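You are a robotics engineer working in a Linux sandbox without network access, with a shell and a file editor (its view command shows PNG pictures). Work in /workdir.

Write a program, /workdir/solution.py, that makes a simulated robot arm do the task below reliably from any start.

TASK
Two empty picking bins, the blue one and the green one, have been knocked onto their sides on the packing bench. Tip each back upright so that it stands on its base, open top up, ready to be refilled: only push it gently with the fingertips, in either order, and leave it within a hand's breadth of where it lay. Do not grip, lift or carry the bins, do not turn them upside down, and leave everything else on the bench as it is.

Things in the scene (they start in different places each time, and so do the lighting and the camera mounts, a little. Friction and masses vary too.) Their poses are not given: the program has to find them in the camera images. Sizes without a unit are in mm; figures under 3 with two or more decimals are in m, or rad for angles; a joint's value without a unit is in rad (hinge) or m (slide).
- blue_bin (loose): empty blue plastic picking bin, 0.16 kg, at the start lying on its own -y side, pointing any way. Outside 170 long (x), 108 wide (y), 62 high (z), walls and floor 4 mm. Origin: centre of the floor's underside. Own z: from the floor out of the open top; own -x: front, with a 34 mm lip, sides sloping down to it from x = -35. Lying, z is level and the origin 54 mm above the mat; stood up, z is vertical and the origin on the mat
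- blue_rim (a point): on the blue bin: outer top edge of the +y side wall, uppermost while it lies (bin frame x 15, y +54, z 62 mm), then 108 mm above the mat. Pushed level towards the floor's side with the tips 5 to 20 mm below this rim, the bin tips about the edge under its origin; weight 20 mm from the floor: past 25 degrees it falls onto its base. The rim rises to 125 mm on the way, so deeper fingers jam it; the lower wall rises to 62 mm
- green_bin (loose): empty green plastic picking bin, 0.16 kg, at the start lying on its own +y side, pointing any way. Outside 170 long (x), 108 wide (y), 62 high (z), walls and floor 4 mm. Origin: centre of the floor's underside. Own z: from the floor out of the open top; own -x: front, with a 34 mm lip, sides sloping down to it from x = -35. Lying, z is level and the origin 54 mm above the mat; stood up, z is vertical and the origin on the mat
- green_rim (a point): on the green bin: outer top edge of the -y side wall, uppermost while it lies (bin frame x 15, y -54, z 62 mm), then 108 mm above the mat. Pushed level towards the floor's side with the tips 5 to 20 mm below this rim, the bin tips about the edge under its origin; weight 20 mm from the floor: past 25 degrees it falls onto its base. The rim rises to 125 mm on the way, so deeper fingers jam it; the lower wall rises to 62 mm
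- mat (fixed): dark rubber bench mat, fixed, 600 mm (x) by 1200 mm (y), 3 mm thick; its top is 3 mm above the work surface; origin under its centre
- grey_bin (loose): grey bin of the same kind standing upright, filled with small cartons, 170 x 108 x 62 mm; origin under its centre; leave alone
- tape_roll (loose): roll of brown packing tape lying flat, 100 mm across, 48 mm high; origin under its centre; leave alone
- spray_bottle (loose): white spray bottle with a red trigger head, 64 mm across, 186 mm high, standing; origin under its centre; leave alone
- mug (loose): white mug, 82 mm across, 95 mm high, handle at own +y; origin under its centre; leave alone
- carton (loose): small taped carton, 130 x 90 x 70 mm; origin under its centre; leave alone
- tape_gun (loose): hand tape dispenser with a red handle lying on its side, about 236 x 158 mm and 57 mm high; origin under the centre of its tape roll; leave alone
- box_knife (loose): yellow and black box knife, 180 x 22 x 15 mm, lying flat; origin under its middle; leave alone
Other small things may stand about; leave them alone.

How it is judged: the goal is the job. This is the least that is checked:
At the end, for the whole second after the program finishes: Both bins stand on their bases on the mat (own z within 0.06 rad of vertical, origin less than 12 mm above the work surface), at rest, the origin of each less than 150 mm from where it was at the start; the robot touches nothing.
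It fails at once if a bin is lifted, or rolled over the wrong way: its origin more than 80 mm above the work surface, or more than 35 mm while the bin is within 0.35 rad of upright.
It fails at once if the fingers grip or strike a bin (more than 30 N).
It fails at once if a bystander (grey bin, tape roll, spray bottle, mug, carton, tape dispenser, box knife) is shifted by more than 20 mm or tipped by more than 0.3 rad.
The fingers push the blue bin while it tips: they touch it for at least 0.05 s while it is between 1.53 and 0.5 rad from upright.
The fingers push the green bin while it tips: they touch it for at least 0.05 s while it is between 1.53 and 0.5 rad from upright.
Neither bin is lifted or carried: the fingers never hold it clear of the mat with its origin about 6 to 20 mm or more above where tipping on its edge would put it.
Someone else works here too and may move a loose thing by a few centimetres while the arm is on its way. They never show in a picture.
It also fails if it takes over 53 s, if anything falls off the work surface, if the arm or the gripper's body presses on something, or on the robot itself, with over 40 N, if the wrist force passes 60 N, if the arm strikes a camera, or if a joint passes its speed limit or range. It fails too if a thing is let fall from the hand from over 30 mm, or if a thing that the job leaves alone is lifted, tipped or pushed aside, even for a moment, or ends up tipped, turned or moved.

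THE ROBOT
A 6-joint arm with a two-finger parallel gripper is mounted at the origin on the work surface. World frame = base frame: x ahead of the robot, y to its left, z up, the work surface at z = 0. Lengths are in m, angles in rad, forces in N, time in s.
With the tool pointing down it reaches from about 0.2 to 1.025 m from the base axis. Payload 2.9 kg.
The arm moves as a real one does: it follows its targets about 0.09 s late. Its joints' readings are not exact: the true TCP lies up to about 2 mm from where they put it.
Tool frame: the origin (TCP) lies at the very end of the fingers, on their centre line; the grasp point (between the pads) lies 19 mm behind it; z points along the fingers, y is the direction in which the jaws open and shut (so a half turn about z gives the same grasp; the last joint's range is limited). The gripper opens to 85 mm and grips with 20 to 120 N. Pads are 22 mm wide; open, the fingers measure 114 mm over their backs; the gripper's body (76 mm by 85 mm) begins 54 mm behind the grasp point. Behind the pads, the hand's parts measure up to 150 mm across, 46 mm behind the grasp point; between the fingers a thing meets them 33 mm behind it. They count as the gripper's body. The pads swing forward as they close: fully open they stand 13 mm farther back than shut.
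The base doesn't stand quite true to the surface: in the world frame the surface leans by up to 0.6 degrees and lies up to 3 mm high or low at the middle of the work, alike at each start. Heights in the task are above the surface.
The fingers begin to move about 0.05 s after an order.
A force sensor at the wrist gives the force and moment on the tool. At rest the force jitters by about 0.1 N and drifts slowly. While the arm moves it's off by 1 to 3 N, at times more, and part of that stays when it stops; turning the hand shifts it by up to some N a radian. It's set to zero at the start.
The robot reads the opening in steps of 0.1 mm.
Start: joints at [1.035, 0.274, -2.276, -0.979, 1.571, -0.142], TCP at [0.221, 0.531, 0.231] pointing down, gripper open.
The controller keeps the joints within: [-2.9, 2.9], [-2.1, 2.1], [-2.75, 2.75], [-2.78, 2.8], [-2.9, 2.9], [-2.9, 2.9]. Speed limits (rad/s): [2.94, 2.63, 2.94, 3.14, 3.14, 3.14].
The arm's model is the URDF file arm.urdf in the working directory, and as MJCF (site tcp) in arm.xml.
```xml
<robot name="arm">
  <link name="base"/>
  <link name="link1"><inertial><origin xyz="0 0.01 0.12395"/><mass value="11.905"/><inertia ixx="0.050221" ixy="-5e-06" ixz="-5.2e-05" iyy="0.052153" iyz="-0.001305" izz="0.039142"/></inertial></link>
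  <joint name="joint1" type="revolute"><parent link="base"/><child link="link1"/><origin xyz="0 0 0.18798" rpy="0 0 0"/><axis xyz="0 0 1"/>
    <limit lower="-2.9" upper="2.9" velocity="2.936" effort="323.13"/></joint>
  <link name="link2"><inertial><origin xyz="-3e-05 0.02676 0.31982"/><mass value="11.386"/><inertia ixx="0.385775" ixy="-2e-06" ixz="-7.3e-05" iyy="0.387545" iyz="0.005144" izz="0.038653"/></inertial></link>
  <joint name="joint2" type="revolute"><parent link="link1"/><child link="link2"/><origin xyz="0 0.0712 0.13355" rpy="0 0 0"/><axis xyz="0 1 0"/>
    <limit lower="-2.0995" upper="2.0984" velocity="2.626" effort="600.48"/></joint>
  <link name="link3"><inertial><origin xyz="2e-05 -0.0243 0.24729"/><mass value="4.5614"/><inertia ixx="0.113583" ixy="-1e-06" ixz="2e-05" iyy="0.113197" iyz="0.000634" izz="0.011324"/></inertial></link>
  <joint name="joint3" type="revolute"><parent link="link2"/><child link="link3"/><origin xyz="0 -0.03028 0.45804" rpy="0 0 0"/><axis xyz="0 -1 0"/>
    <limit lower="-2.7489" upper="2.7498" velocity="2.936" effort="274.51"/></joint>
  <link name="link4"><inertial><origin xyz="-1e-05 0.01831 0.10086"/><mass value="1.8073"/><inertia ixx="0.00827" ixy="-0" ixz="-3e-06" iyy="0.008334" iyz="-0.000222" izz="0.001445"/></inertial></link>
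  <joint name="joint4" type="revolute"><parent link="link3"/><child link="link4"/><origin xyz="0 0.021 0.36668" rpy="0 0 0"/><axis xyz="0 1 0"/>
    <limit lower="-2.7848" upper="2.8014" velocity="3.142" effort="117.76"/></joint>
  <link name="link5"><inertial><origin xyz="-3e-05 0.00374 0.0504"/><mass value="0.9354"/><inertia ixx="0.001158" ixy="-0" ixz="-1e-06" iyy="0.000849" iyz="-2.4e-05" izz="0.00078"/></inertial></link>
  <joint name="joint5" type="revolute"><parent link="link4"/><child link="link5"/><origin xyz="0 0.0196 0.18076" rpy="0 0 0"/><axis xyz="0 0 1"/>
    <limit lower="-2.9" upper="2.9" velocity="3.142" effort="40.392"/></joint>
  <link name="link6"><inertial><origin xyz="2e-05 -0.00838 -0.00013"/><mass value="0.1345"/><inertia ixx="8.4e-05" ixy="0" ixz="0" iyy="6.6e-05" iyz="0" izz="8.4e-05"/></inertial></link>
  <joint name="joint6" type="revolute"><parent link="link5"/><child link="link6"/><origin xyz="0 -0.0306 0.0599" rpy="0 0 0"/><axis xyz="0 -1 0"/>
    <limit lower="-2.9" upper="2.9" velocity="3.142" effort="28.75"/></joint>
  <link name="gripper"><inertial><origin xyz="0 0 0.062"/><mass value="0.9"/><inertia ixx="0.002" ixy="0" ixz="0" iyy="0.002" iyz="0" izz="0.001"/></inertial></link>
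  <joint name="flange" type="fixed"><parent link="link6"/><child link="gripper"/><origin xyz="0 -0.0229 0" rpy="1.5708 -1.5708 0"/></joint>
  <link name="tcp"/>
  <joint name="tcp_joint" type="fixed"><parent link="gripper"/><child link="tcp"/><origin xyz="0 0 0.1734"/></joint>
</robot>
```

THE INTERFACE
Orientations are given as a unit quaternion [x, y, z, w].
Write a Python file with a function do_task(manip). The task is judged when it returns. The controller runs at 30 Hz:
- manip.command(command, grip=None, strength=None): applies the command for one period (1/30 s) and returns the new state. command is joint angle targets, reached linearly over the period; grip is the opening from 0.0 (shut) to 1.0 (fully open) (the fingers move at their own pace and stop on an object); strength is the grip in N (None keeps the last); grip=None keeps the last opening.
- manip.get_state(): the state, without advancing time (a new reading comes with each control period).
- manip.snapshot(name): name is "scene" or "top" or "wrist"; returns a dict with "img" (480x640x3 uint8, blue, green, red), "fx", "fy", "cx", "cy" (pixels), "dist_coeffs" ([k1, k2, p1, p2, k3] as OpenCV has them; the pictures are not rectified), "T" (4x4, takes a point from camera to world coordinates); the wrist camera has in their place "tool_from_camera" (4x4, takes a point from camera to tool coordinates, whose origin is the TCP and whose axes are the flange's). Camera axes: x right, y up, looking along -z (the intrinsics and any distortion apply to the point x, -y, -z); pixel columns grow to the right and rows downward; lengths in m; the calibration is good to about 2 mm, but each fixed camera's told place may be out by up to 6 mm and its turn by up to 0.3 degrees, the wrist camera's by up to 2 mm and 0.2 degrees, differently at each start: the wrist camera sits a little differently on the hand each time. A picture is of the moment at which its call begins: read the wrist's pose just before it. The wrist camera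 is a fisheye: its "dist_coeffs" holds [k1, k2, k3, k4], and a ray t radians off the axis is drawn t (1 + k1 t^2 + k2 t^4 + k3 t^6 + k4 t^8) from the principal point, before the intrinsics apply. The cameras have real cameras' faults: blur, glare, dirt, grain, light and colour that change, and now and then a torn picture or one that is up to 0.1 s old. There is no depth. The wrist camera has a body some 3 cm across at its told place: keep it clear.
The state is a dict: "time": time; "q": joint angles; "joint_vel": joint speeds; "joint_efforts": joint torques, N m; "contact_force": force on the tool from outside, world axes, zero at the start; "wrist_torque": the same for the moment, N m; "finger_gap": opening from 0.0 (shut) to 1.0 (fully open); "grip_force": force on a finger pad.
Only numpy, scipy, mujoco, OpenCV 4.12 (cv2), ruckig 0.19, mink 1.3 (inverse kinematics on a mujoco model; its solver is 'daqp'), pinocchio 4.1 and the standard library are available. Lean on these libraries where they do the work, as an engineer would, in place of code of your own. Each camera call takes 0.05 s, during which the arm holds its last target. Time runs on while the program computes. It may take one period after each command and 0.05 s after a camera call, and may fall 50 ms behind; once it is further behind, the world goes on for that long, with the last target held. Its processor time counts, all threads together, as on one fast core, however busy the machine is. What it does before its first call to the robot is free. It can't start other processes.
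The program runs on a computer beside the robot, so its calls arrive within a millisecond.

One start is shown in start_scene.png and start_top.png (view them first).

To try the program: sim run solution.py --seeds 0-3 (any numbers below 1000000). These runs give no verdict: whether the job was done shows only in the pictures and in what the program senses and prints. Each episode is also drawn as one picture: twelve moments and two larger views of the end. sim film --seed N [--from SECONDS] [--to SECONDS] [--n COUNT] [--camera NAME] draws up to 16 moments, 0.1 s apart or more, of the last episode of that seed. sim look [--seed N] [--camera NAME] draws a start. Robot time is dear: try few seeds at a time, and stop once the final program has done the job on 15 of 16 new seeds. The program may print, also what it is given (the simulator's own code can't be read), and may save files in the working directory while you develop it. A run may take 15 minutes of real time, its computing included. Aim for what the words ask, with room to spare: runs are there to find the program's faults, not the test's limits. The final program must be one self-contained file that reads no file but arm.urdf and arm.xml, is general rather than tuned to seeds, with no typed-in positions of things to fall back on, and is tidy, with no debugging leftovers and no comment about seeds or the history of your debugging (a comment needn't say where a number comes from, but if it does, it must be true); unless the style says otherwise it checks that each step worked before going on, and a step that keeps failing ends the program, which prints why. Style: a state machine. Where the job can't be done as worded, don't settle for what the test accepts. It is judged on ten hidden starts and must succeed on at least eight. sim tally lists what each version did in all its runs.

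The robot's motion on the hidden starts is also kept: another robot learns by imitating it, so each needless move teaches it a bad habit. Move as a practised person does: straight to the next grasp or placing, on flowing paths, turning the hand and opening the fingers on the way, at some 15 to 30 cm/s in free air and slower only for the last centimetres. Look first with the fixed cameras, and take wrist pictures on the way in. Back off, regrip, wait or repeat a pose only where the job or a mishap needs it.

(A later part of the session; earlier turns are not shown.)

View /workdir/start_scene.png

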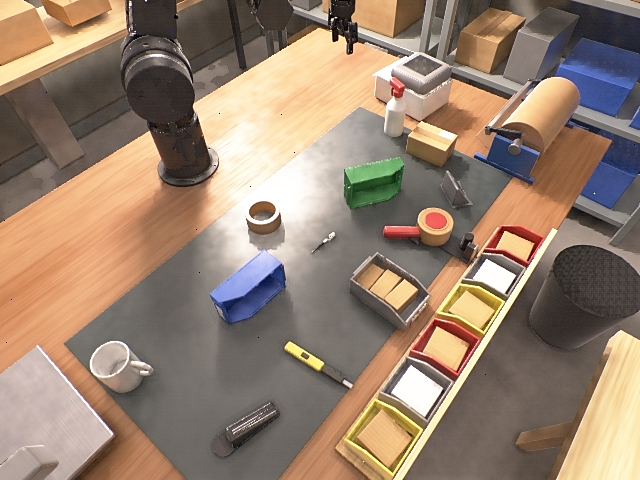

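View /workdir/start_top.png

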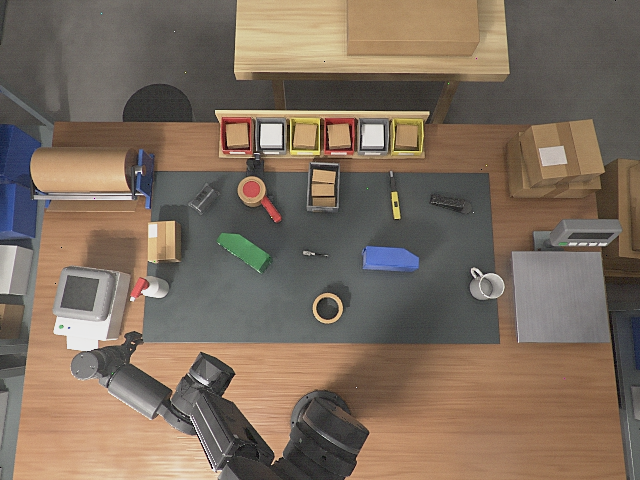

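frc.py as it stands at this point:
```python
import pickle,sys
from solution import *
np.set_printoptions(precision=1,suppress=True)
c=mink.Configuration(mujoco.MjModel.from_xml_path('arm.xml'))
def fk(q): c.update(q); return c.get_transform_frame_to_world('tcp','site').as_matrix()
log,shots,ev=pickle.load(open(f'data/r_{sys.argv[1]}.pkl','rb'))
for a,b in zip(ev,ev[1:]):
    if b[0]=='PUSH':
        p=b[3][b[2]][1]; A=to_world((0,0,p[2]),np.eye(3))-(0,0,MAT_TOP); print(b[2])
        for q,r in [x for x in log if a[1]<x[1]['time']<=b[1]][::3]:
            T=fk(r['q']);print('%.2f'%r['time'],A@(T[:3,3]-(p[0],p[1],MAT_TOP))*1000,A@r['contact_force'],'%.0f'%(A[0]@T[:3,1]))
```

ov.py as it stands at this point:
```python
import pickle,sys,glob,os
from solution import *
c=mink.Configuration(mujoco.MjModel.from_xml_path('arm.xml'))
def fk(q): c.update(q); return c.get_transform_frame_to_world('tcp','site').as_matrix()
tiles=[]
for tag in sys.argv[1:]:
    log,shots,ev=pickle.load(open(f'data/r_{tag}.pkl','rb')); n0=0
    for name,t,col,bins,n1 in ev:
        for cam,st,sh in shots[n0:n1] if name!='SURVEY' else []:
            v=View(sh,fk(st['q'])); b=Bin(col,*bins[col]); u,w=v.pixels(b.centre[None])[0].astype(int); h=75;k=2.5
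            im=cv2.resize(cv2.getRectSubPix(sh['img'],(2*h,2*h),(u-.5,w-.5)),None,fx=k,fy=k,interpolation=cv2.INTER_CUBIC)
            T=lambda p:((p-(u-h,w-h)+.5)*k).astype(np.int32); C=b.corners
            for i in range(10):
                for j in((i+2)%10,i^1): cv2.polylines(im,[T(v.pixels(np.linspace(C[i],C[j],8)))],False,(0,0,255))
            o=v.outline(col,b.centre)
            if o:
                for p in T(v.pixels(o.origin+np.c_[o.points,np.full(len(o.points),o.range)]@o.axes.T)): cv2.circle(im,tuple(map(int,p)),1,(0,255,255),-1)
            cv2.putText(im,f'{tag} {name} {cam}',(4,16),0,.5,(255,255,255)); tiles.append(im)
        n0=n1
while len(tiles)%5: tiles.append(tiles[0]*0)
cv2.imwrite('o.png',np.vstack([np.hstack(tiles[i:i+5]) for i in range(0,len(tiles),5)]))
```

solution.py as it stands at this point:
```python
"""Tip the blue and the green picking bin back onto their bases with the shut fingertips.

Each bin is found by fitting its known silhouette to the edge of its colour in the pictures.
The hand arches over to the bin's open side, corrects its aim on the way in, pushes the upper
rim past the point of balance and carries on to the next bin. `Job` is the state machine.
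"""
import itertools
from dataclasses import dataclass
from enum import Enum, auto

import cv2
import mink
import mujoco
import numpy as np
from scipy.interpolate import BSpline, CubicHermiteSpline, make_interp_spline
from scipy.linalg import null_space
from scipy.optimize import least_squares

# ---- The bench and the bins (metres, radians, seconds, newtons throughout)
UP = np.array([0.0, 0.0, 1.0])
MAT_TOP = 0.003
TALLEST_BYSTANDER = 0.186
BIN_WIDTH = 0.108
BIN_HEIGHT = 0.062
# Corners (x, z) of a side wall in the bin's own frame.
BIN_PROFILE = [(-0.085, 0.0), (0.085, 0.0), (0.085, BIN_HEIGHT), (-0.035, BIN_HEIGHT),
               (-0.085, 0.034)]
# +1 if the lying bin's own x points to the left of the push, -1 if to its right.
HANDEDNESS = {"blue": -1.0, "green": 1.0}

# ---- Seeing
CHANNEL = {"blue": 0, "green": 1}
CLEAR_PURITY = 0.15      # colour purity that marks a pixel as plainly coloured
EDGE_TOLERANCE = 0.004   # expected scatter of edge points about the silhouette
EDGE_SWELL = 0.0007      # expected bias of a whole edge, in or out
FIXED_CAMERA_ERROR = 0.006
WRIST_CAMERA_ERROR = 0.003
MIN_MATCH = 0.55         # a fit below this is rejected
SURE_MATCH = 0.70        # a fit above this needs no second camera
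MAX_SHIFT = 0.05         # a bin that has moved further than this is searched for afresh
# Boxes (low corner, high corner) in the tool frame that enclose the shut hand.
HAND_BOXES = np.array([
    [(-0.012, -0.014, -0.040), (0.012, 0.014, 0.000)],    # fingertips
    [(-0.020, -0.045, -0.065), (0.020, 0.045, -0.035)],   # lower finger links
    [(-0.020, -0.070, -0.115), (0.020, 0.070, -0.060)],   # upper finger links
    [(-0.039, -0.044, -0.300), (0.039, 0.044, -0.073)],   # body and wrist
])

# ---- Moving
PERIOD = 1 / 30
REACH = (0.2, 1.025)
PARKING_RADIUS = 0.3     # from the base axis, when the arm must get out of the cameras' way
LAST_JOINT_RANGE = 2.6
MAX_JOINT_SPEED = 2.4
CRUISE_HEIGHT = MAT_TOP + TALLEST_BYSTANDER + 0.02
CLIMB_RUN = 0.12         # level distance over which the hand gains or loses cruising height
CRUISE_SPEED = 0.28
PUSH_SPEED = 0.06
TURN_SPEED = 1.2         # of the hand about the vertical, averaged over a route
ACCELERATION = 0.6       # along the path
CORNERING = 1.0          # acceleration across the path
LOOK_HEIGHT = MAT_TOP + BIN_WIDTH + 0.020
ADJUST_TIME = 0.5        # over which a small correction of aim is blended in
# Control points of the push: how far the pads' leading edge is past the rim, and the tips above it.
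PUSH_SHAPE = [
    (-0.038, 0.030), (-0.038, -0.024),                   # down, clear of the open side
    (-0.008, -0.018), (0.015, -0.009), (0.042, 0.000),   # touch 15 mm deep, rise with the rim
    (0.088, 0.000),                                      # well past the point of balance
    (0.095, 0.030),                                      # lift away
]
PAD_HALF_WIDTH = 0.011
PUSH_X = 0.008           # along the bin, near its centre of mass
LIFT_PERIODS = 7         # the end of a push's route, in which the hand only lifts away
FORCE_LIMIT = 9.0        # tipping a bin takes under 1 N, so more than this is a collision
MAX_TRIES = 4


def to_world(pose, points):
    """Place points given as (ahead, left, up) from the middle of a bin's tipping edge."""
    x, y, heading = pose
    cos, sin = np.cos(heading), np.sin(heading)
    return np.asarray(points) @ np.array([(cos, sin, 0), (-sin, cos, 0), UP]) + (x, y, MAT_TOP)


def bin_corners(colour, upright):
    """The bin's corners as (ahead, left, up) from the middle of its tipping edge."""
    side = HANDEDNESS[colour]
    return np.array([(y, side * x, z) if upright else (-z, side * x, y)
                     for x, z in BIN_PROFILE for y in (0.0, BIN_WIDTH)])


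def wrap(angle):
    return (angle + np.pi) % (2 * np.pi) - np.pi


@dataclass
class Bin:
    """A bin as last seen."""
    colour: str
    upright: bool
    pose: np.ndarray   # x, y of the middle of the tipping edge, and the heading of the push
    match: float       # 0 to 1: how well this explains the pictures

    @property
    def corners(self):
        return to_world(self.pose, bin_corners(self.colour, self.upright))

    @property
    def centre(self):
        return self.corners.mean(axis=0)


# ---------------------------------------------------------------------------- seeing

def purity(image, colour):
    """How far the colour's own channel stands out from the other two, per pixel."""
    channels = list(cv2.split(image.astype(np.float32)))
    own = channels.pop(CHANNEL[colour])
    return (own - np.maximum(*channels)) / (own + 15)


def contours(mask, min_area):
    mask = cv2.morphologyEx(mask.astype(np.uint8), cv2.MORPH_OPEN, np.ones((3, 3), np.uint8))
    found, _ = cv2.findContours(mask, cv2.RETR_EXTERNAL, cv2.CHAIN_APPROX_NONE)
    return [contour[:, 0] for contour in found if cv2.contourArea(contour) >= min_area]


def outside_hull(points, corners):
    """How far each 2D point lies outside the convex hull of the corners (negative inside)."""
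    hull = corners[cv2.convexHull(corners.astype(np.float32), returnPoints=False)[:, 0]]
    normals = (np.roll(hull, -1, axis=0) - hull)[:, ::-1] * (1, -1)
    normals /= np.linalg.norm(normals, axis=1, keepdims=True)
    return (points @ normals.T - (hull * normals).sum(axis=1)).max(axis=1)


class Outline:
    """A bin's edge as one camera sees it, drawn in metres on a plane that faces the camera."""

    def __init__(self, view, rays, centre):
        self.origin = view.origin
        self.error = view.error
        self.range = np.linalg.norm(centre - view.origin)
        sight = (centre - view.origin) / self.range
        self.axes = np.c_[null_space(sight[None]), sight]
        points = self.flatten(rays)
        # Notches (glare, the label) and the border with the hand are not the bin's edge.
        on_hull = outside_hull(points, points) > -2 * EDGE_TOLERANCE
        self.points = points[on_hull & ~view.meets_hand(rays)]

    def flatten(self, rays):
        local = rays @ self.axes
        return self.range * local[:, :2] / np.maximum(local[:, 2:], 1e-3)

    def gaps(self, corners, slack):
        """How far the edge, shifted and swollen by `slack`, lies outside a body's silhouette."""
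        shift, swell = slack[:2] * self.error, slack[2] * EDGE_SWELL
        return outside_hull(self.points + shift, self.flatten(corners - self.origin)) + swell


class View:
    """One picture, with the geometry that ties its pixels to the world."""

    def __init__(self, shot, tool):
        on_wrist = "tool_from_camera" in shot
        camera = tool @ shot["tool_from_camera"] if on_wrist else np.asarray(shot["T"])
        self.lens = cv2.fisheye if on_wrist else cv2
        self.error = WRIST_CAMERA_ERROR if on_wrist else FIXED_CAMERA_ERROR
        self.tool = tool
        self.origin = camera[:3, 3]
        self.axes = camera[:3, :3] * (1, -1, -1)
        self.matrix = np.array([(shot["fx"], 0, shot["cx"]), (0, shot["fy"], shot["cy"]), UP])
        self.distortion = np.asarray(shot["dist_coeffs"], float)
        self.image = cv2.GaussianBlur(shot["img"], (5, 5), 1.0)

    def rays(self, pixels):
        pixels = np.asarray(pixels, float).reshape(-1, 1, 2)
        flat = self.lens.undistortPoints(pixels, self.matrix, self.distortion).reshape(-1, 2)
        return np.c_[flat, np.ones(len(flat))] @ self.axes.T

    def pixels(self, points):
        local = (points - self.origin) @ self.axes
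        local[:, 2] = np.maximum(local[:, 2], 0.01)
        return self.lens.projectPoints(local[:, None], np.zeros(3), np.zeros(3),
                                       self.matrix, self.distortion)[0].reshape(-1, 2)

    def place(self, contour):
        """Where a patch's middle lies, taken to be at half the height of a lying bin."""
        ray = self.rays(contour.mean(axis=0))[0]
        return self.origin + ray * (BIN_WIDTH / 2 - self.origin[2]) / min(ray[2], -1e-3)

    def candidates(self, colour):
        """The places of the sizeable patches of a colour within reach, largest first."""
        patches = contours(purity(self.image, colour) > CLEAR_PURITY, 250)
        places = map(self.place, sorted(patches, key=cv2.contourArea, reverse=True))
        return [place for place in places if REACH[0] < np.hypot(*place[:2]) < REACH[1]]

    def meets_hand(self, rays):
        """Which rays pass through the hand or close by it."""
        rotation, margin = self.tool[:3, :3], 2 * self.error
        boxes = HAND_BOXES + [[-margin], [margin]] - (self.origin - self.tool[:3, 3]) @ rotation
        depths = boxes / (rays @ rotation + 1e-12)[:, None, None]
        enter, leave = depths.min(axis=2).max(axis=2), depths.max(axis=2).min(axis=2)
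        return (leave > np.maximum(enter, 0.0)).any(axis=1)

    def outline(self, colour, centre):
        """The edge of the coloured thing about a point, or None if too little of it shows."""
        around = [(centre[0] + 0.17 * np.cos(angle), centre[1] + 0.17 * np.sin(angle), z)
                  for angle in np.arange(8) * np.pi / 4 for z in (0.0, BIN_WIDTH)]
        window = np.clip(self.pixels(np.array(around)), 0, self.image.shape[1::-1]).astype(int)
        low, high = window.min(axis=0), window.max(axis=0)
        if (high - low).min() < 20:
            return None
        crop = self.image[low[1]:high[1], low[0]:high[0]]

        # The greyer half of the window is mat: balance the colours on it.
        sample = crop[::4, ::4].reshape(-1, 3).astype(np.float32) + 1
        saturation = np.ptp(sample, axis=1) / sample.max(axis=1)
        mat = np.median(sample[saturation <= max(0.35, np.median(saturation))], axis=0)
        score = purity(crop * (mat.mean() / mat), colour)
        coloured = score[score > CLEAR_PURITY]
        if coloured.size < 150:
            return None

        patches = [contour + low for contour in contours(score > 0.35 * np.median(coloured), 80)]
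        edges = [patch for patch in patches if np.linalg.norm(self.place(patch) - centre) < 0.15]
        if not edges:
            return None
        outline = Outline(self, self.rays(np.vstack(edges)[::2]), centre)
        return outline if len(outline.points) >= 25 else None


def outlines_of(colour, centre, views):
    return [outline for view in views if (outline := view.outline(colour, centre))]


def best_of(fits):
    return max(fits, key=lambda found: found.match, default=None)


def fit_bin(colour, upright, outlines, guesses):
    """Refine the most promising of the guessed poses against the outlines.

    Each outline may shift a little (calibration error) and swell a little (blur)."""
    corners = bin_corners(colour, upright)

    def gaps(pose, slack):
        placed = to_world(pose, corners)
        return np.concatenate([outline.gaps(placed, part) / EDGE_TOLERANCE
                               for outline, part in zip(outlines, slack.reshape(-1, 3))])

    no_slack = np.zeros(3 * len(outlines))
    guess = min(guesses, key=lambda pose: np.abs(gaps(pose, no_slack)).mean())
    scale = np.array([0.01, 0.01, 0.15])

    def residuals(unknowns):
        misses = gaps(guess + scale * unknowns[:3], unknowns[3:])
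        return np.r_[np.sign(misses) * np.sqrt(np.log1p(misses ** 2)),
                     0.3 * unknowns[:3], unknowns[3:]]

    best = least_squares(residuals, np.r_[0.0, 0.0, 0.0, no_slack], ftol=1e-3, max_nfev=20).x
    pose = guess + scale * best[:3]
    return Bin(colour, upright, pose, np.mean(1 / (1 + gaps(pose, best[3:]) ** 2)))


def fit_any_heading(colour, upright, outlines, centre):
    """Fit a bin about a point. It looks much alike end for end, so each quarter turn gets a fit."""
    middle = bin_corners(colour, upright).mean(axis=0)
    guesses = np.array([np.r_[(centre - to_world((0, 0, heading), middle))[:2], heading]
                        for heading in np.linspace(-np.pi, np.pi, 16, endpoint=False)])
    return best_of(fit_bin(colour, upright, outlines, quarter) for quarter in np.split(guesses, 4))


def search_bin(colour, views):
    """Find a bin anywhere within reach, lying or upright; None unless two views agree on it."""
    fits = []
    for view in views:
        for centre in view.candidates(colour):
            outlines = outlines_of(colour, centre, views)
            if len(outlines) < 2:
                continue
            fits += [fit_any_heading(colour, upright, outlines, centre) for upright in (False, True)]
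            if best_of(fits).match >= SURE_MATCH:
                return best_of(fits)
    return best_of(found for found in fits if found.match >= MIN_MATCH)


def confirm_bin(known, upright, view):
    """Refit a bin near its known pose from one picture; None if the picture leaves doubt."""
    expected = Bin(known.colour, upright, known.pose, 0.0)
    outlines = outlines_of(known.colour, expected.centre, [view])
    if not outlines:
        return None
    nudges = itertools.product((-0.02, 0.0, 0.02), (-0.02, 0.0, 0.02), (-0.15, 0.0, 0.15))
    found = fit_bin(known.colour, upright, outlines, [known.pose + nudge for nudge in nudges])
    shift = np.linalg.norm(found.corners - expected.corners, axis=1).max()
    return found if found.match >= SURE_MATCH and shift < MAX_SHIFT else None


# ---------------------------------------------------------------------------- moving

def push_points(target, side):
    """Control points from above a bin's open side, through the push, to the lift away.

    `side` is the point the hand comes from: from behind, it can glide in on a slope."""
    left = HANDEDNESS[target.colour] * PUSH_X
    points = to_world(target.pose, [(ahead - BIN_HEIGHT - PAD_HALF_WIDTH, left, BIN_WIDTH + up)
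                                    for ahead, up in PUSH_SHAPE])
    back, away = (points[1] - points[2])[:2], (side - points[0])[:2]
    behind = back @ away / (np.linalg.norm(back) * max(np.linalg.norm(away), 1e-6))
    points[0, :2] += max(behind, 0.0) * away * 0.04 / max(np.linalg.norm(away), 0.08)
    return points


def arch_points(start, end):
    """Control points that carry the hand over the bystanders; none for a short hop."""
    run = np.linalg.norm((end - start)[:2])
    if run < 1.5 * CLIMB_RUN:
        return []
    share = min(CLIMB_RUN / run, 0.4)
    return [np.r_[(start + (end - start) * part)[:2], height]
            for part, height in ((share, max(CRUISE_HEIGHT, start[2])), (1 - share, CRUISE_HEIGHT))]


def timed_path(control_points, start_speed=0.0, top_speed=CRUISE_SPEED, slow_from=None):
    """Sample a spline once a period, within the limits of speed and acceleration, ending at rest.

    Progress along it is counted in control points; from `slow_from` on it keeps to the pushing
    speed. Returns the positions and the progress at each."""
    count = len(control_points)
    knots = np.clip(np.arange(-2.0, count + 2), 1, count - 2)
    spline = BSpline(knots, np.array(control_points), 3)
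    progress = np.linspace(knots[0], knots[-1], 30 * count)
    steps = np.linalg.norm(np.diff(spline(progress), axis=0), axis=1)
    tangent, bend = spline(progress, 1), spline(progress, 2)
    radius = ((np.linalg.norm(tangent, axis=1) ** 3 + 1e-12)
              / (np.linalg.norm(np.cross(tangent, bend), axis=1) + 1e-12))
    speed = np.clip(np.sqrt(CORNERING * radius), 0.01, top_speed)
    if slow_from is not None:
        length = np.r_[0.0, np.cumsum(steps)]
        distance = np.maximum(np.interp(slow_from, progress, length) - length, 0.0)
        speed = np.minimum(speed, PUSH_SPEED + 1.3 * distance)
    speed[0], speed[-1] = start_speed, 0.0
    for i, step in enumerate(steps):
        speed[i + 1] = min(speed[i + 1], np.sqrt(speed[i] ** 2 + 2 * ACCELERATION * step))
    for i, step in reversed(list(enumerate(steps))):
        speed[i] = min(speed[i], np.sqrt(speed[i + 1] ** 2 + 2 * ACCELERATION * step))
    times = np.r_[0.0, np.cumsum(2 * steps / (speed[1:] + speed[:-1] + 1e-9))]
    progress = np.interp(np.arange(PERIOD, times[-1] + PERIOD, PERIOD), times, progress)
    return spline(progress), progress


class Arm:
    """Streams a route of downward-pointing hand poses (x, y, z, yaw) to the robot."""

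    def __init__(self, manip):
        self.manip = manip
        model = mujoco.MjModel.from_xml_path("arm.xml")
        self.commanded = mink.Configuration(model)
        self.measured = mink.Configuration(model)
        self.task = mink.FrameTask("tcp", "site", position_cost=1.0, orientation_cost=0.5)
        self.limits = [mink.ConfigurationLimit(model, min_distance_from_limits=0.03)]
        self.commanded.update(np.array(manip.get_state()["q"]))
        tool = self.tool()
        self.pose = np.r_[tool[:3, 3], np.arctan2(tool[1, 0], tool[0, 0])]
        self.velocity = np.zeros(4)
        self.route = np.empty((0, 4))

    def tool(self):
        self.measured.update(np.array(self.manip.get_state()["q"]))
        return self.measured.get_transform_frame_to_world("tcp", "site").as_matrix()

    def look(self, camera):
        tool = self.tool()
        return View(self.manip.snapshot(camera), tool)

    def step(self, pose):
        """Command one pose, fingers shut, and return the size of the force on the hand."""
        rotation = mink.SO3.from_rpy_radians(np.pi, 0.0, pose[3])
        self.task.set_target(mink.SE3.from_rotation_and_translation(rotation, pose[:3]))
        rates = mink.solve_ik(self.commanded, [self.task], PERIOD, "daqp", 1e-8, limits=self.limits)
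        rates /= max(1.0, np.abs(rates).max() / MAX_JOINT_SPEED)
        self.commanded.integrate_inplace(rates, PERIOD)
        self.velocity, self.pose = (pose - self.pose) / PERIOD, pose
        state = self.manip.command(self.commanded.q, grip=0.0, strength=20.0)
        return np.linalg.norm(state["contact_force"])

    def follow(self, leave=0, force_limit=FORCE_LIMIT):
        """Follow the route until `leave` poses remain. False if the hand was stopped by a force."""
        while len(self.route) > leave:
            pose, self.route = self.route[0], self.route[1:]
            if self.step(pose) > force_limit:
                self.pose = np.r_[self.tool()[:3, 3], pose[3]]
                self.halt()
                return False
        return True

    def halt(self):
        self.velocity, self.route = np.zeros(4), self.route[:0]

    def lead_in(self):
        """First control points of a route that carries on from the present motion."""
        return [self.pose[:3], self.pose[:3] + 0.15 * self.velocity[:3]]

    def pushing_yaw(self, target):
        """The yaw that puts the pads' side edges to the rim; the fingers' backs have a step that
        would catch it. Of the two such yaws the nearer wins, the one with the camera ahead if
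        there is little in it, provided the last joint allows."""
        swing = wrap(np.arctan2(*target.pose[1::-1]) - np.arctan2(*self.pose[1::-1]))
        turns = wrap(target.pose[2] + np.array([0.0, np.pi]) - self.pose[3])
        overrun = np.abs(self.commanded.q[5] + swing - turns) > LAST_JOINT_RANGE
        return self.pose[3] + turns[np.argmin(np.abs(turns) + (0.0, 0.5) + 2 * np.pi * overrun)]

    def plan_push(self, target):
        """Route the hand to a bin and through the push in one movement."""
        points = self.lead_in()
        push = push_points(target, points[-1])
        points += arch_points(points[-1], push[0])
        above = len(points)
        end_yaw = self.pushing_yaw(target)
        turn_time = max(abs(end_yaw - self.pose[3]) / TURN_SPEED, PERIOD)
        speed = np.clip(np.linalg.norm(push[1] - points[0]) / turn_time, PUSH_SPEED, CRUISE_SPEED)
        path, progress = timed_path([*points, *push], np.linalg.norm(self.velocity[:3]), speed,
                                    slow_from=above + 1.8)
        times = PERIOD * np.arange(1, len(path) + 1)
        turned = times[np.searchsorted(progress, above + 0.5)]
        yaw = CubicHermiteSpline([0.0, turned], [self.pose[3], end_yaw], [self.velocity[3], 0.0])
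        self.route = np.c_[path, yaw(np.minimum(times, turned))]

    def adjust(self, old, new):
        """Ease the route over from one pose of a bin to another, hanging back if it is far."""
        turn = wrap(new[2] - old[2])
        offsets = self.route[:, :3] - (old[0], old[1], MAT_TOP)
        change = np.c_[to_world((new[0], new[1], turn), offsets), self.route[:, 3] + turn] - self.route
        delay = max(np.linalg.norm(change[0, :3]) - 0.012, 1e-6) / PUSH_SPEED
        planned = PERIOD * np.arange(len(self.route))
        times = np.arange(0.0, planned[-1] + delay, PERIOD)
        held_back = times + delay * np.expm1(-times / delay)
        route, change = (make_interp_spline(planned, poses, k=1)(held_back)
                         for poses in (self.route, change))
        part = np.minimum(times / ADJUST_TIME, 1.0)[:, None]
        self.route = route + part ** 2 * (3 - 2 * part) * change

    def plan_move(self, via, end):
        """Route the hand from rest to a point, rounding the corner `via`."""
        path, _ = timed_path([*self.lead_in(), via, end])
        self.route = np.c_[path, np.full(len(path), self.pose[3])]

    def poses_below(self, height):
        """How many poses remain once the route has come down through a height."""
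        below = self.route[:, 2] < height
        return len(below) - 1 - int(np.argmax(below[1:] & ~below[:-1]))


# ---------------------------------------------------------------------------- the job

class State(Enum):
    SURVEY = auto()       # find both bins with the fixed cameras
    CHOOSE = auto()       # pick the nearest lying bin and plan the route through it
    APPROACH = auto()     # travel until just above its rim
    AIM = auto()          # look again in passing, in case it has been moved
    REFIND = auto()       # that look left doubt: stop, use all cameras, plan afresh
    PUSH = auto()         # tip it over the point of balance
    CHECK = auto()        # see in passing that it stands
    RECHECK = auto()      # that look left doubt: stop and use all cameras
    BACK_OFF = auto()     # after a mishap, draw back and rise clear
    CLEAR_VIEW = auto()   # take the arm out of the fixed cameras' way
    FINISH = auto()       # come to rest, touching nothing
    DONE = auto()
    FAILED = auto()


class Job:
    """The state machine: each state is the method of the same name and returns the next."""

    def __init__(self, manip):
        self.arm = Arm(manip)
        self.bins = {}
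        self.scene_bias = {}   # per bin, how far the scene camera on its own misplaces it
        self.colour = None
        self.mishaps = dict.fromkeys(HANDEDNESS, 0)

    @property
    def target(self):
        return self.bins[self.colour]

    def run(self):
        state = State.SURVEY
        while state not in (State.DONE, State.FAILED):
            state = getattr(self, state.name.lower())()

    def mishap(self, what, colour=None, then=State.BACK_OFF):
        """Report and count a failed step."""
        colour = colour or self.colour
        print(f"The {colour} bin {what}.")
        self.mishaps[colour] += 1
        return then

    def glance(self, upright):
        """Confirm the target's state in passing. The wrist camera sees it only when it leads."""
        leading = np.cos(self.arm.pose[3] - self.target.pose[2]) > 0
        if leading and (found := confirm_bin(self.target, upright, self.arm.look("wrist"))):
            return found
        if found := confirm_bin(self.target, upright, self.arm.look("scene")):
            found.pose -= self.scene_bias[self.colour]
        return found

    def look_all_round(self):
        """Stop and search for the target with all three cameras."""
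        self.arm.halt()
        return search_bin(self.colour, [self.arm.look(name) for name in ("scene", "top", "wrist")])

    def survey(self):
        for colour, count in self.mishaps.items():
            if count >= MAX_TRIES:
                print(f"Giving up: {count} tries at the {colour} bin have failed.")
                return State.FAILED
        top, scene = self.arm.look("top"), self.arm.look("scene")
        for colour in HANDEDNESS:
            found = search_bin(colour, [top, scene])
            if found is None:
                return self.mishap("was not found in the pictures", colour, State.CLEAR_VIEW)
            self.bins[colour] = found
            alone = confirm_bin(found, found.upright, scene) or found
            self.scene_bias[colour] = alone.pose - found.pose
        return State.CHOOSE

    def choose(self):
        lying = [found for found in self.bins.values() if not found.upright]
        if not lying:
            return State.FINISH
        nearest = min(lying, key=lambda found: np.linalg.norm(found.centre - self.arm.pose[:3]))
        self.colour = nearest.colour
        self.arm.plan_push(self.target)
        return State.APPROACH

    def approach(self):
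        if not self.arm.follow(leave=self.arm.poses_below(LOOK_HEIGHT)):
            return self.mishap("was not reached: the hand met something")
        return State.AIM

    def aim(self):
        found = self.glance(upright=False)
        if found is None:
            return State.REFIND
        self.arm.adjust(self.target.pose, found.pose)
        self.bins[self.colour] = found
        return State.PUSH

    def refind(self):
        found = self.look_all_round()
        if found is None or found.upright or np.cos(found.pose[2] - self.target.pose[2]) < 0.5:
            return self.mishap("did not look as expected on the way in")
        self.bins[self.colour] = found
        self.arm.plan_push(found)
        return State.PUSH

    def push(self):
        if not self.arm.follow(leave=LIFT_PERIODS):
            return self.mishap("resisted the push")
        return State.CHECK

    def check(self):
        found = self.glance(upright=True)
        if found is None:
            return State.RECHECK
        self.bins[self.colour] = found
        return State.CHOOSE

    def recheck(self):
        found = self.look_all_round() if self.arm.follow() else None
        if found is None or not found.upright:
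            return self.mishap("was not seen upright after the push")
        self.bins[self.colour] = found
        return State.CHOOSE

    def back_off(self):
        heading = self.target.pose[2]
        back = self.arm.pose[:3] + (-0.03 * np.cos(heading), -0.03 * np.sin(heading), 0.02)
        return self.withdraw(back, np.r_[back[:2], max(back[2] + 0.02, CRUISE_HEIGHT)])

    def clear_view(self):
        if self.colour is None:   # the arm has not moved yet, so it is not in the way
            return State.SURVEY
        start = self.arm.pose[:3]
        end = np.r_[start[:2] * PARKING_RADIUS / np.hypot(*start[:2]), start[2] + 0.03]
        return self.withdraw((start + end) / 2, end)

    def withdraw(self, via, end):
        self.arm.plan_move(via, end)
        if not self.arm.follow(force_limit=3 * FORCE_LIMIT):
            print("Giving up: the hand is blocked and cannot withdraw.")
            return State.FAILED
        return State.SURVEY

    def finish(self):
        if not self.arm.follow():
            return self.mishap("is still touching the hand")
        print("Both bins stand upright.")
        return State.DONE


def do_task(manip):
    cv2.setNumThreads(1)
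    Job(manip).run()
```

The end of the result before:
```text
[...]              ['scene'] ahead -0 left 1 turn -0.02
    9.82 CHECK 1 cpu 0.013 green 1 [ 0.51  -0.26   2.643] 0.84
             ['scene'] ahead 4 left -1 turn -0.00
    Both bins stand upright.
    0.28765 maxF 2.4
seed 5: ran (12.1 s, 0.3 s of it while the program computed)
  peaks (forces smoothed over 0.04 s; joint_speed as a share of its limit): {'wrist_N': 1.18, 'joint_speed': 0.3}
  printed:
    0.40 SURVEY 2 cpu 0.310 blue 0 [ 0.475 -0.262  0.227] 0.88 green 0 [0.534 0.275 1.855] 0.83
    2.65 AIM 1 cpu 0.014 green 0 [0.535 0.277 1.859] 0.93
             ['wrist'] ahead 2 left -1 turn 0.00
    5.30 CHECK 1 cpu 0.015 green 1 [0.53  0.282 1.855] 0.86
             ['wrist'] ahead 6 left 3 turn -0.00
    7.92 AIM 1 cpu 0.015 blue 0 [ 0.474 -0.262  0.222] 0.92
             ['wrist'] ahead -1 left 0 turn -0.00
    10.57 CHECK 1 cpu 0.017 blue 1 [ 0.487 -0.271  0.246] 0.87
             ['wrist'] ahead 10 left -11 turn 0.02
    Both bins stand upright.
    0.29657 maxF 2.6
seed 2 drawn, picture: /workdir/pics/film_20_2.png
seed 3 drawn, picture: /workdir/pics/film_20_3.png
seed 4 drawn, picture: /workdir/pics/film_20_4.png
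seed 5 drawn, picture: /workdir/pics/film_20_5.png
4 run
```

```bash
cd /workdir; python - <<'E'
s=open('solution.py').read()
def R(a,b):
    global s
    assert s.count(a)==1,a
    s=s.replace(a,b)
R('''        self.task = mink.FrameTask("tcp", "site", position_cost=1.0, orientation_cost=0.5)''','''        # Yaw costs little, so that it alone gives way if the last joint reaches its limit.
        self.task = mink.FrameTask("tcp", "site", position_cost=1, orientation_cost=(0.5, 0.5, 0.02))''')
R('''        overrun = np.abs(self.commanded.q[5] + swing - turns) > LAST_JOINT_RANGE
''','''        last_joint = self.commanded.q[5]
        overrun = np.abs(last_joint + swing - turns) > max(LAST_JOINT_RANGE, abs(last_joint) + 0.3)
''')
open('solution.py','w').write(s)
h=open('hook.py').read()
h=h.replace("    tag=","    m.snapshot('top'); m.snapshot('scene')\n    tag=")
open('hook.py','w').write(h)
E
cat > fault.py <<'E'

_g=Job.glance; _n=[0,0,0]
def _gl(s,upright):
    _n[0]+=1; r=_g(s,upright)
    return None if _n[0] in (5,6) else r
Job.glance=_gl
_p=Job.push
def _pu(s):
    _n[1]+=1
    if _n[1]==1: s.arm.route[:,2]=np.maximum(s.arm.route[:,2],.128)
    return _p(s)
Job.push=_pu
_s=Job.survey
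def _su(s):
    _n[2]+=1
    return s.mishap('was not found (injected)',None,State.CLEAR_VIEW) if _n[2]==2 else _s(s)
Job.survey=_su
E
cat solution.py hook.py fault.py > devf.py; sim run devf.py --seeds 8-9
```

```text
seed 8: ran (19.87 s, 0.68 s of it while the program computed)
  peaks (forces smoothed over 0.04 s; joint_speed as a share of its limit): {'wrist_N': 1.77, 'joint_speed': 0.46}; upsets: ['blue_bin was moved 16 mm at 1.7 s']
  printed:
    0.29 SURVEY 2 cpu 0.260 blue 0 [ 0.501  0.283 -2.907] 0.79 green 0 [ 0.545 -0.264 -2.363] 0.88
    2.34 AIM 1 cpu 0.012 blue 0 [ 0.513  0.295 -2.908] 0.86
             ['scene'] ahead -14 left -8 turn -0.00
    5.06 CHECK 1 cpu 0.020 blue 0 [ 0.513  0.295 -2.908] 0.86
             ['scene'] ahead -0 left 0 turn 0.00
    The blue bin was not seen upright after the push.
    5.53 RECHECK 3 cpu 0.168 blue 0 [ 0.513  0.295 -2.908] 0.86
             ['scene', 'top', 'wrist'] ahead -0 left 0 turn 0.00
    The blue bin was not found (injected).
    8.07 SURVEY 2 cpu 0.226 blue 0 [ 0.511  0.298 -2.903] 0.81 green 0 [ 0.545 -0.264 -2.362] 0.88
    9.99 AIM 1 cpu 0.013 blue 0 [ 0.512  0.296 -2.91 ] 0.85
             ['scene'] ahead -1 left 2 turn -0.01
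    12.61 CHECK 1 cpu 0.013 blue 1 [ 0.503  0.298 -2.885] 0.88
             ['scene'] ahead 8 left -4 turn 0.03
    14.79 AIM 1 cpu 0.013 green 0 [ 0.545 -0.264 -2.362] 0.88
             ['scene'] ahead -0 left 0 turn 0.00
    15.03 REFIND 3 cpu 0.164 green 0 [ 0.545 -0.266 -2.36 ] 0.82
             ['scene', 'top', 'wrist'] ahead 1 left 1 turn 0.00
    17.92 CHECK 1 cpu 0.012 green 0 [ 0.545 -0.266 -2.36 ] 0.82
             ['scene'] ahead -0 left 0 turn 0.00
    18.47 RECHECK 3 cpu 0.248 green 1 [ 0.538 -0.269 -2.383] 0.91
             ['scene', 'top', 'wrist'] ahead 7 left -2 turn -0.02
    Both bins stand upright.
    0.31856 maxF 3.6
seed 9: ran (11.52 s, 0.16 s of it while the program computed)
  peaks (forces smoothed over 0.04 s; joint_speed as a share of its limit): {'wrist_N': 1.29, 'joint_speed': 0.2}; upsets: ['blue_bin was moved 22 mm at 6.7 s']
  printed:
    0.26 SURVEY 2 cpu 0.244 blue 0 [ 0.529 -0.217  3.311] 0.88 green 0 [0.543 0.238 1.048] 0.90
    2.41 AIM 1 cpu 0.013 green 0 [0.541 0.235 1.06 ] 0.95
             ['wrist'] ahead -3 left 1 turn 0.01
    5.03 CHECK 1 cpu 0.016 green 1 [0.575 0.239 1.059] 0.94
             ['wrist'] ahead 20 left -28 turn -0.00
    7.11 AIM 1 cpu 0.012 blue 0 [ 0.511 -0.229  3.312] 0.91
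             ['scene'] ahead 20 left 8 turn 0.00
    9.89 CHECK 1 cpu 0.012 blue 1 [ 0.502 -0.228  3.331] 0.91
             ['scene'] ahead 8 left -2 turn 0.02
    Both bins stand upright.
    0.29696 maxF 2.4
seed 8 drawn, picture: /workdir/pics/film_22_8.png
seed 9 drawn, picture: /workdir/pics/film_22_9.png
2 run
```

View /workdir/pics/film_22_9.png

```bash
cd /workdir; python frc.py 0.29696 | head -28; python ov.py 0.29696 0.29657
```

View /workdir/o.png

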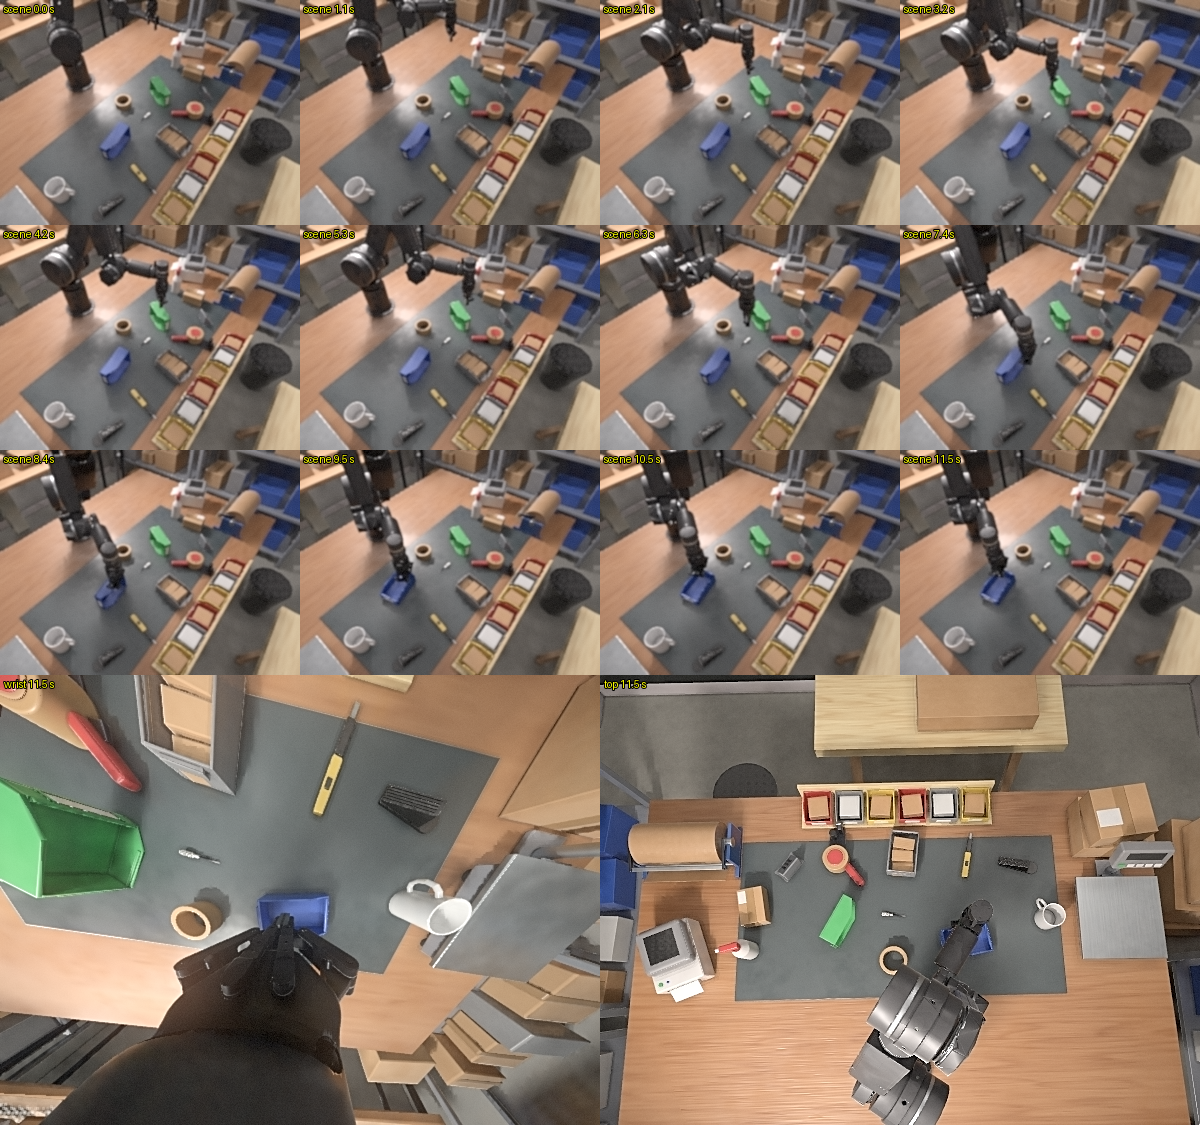

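```text
green
2.44 [-104.8   19.9  133.1] [-0.  -0.8 -0.9] -0
2.54 [-107.3   17.3  125.8] [-0.4  0.4 -0.7] -0
2.64 [-107.8   12.6  125.1] [-0.1 -0.4 -0.3] -0
2.74 [-106.5    8.4  126.9] [-0.6 -0.2  0.1] -0
2.84 [-104.7    6.1  128. ] [-0.5  0.2 -0. ] -0
2.94 [-100.3    5.6  127.4] [ 0.1 -0.4 -0.3] -0
3.04 [-92.9   5.8 126.7] [-0.5 -0.4 -0.1] 0
3.14 [-85.8   6.6 126. ] [-0.1  0.1 -0.4] 0
3.24 [-80.    7.5 125.4] [ 0.1 -0.2 -0.8] 0
3.34 [-74.4   8.  125.1] [-0.7 -0.2 -0.1] 0
3.44 [-68.6   8.  125.1] [-0.4  0.2 -0.7] 0
3.54 [-63.    7.9 125.1] [-0.8 -0.3 -0.3] 0
3.64 [-57.4   8.  125.1] [-0.1  0.1 -0.4] 0
3.74 [-51.7   8.  125. ] [-1.   0.1 -0.5] 0
3.84 [-46.   8. 125.] [-0.5 -0.1 -0.4] 0
3.94 [-40.2   8.  125. ] [-0.2 -0.4 -0.4] -0
4.04 [-34.3   8.  125. ] [ 0.3  0.4 -0.7] 0
4.14 [-28.3   8.  125. ] [-0.2 -0.1 -0.7] 0
4.24 [-22.3   8.  125. ] [-0.4 -0.1  0. ] 0
4.34 [-16.3   8.  125. ] [ 0.   0.3 -0.1] 0
4.44 [-10.4   8.  125. ] [ 0.2 -0.  -0.7] 0
4.54 [ -4.5   8.  125. ] [-0.4 -0.1  0.1] -0
4.64 [  1.2   8.  125. ] [-0.2 -0.2 -0.2] 0
4.74 [  6.6   8.  125. ] [-0.7 -0.6 -0.3] 0
4.84 [ 11.3   8.  125.1] [-0.2  0.  -0.3] 0
4.94 [ 15.2   8.  125. ] [-0.3  0.3 -0. ] 0
blue
```

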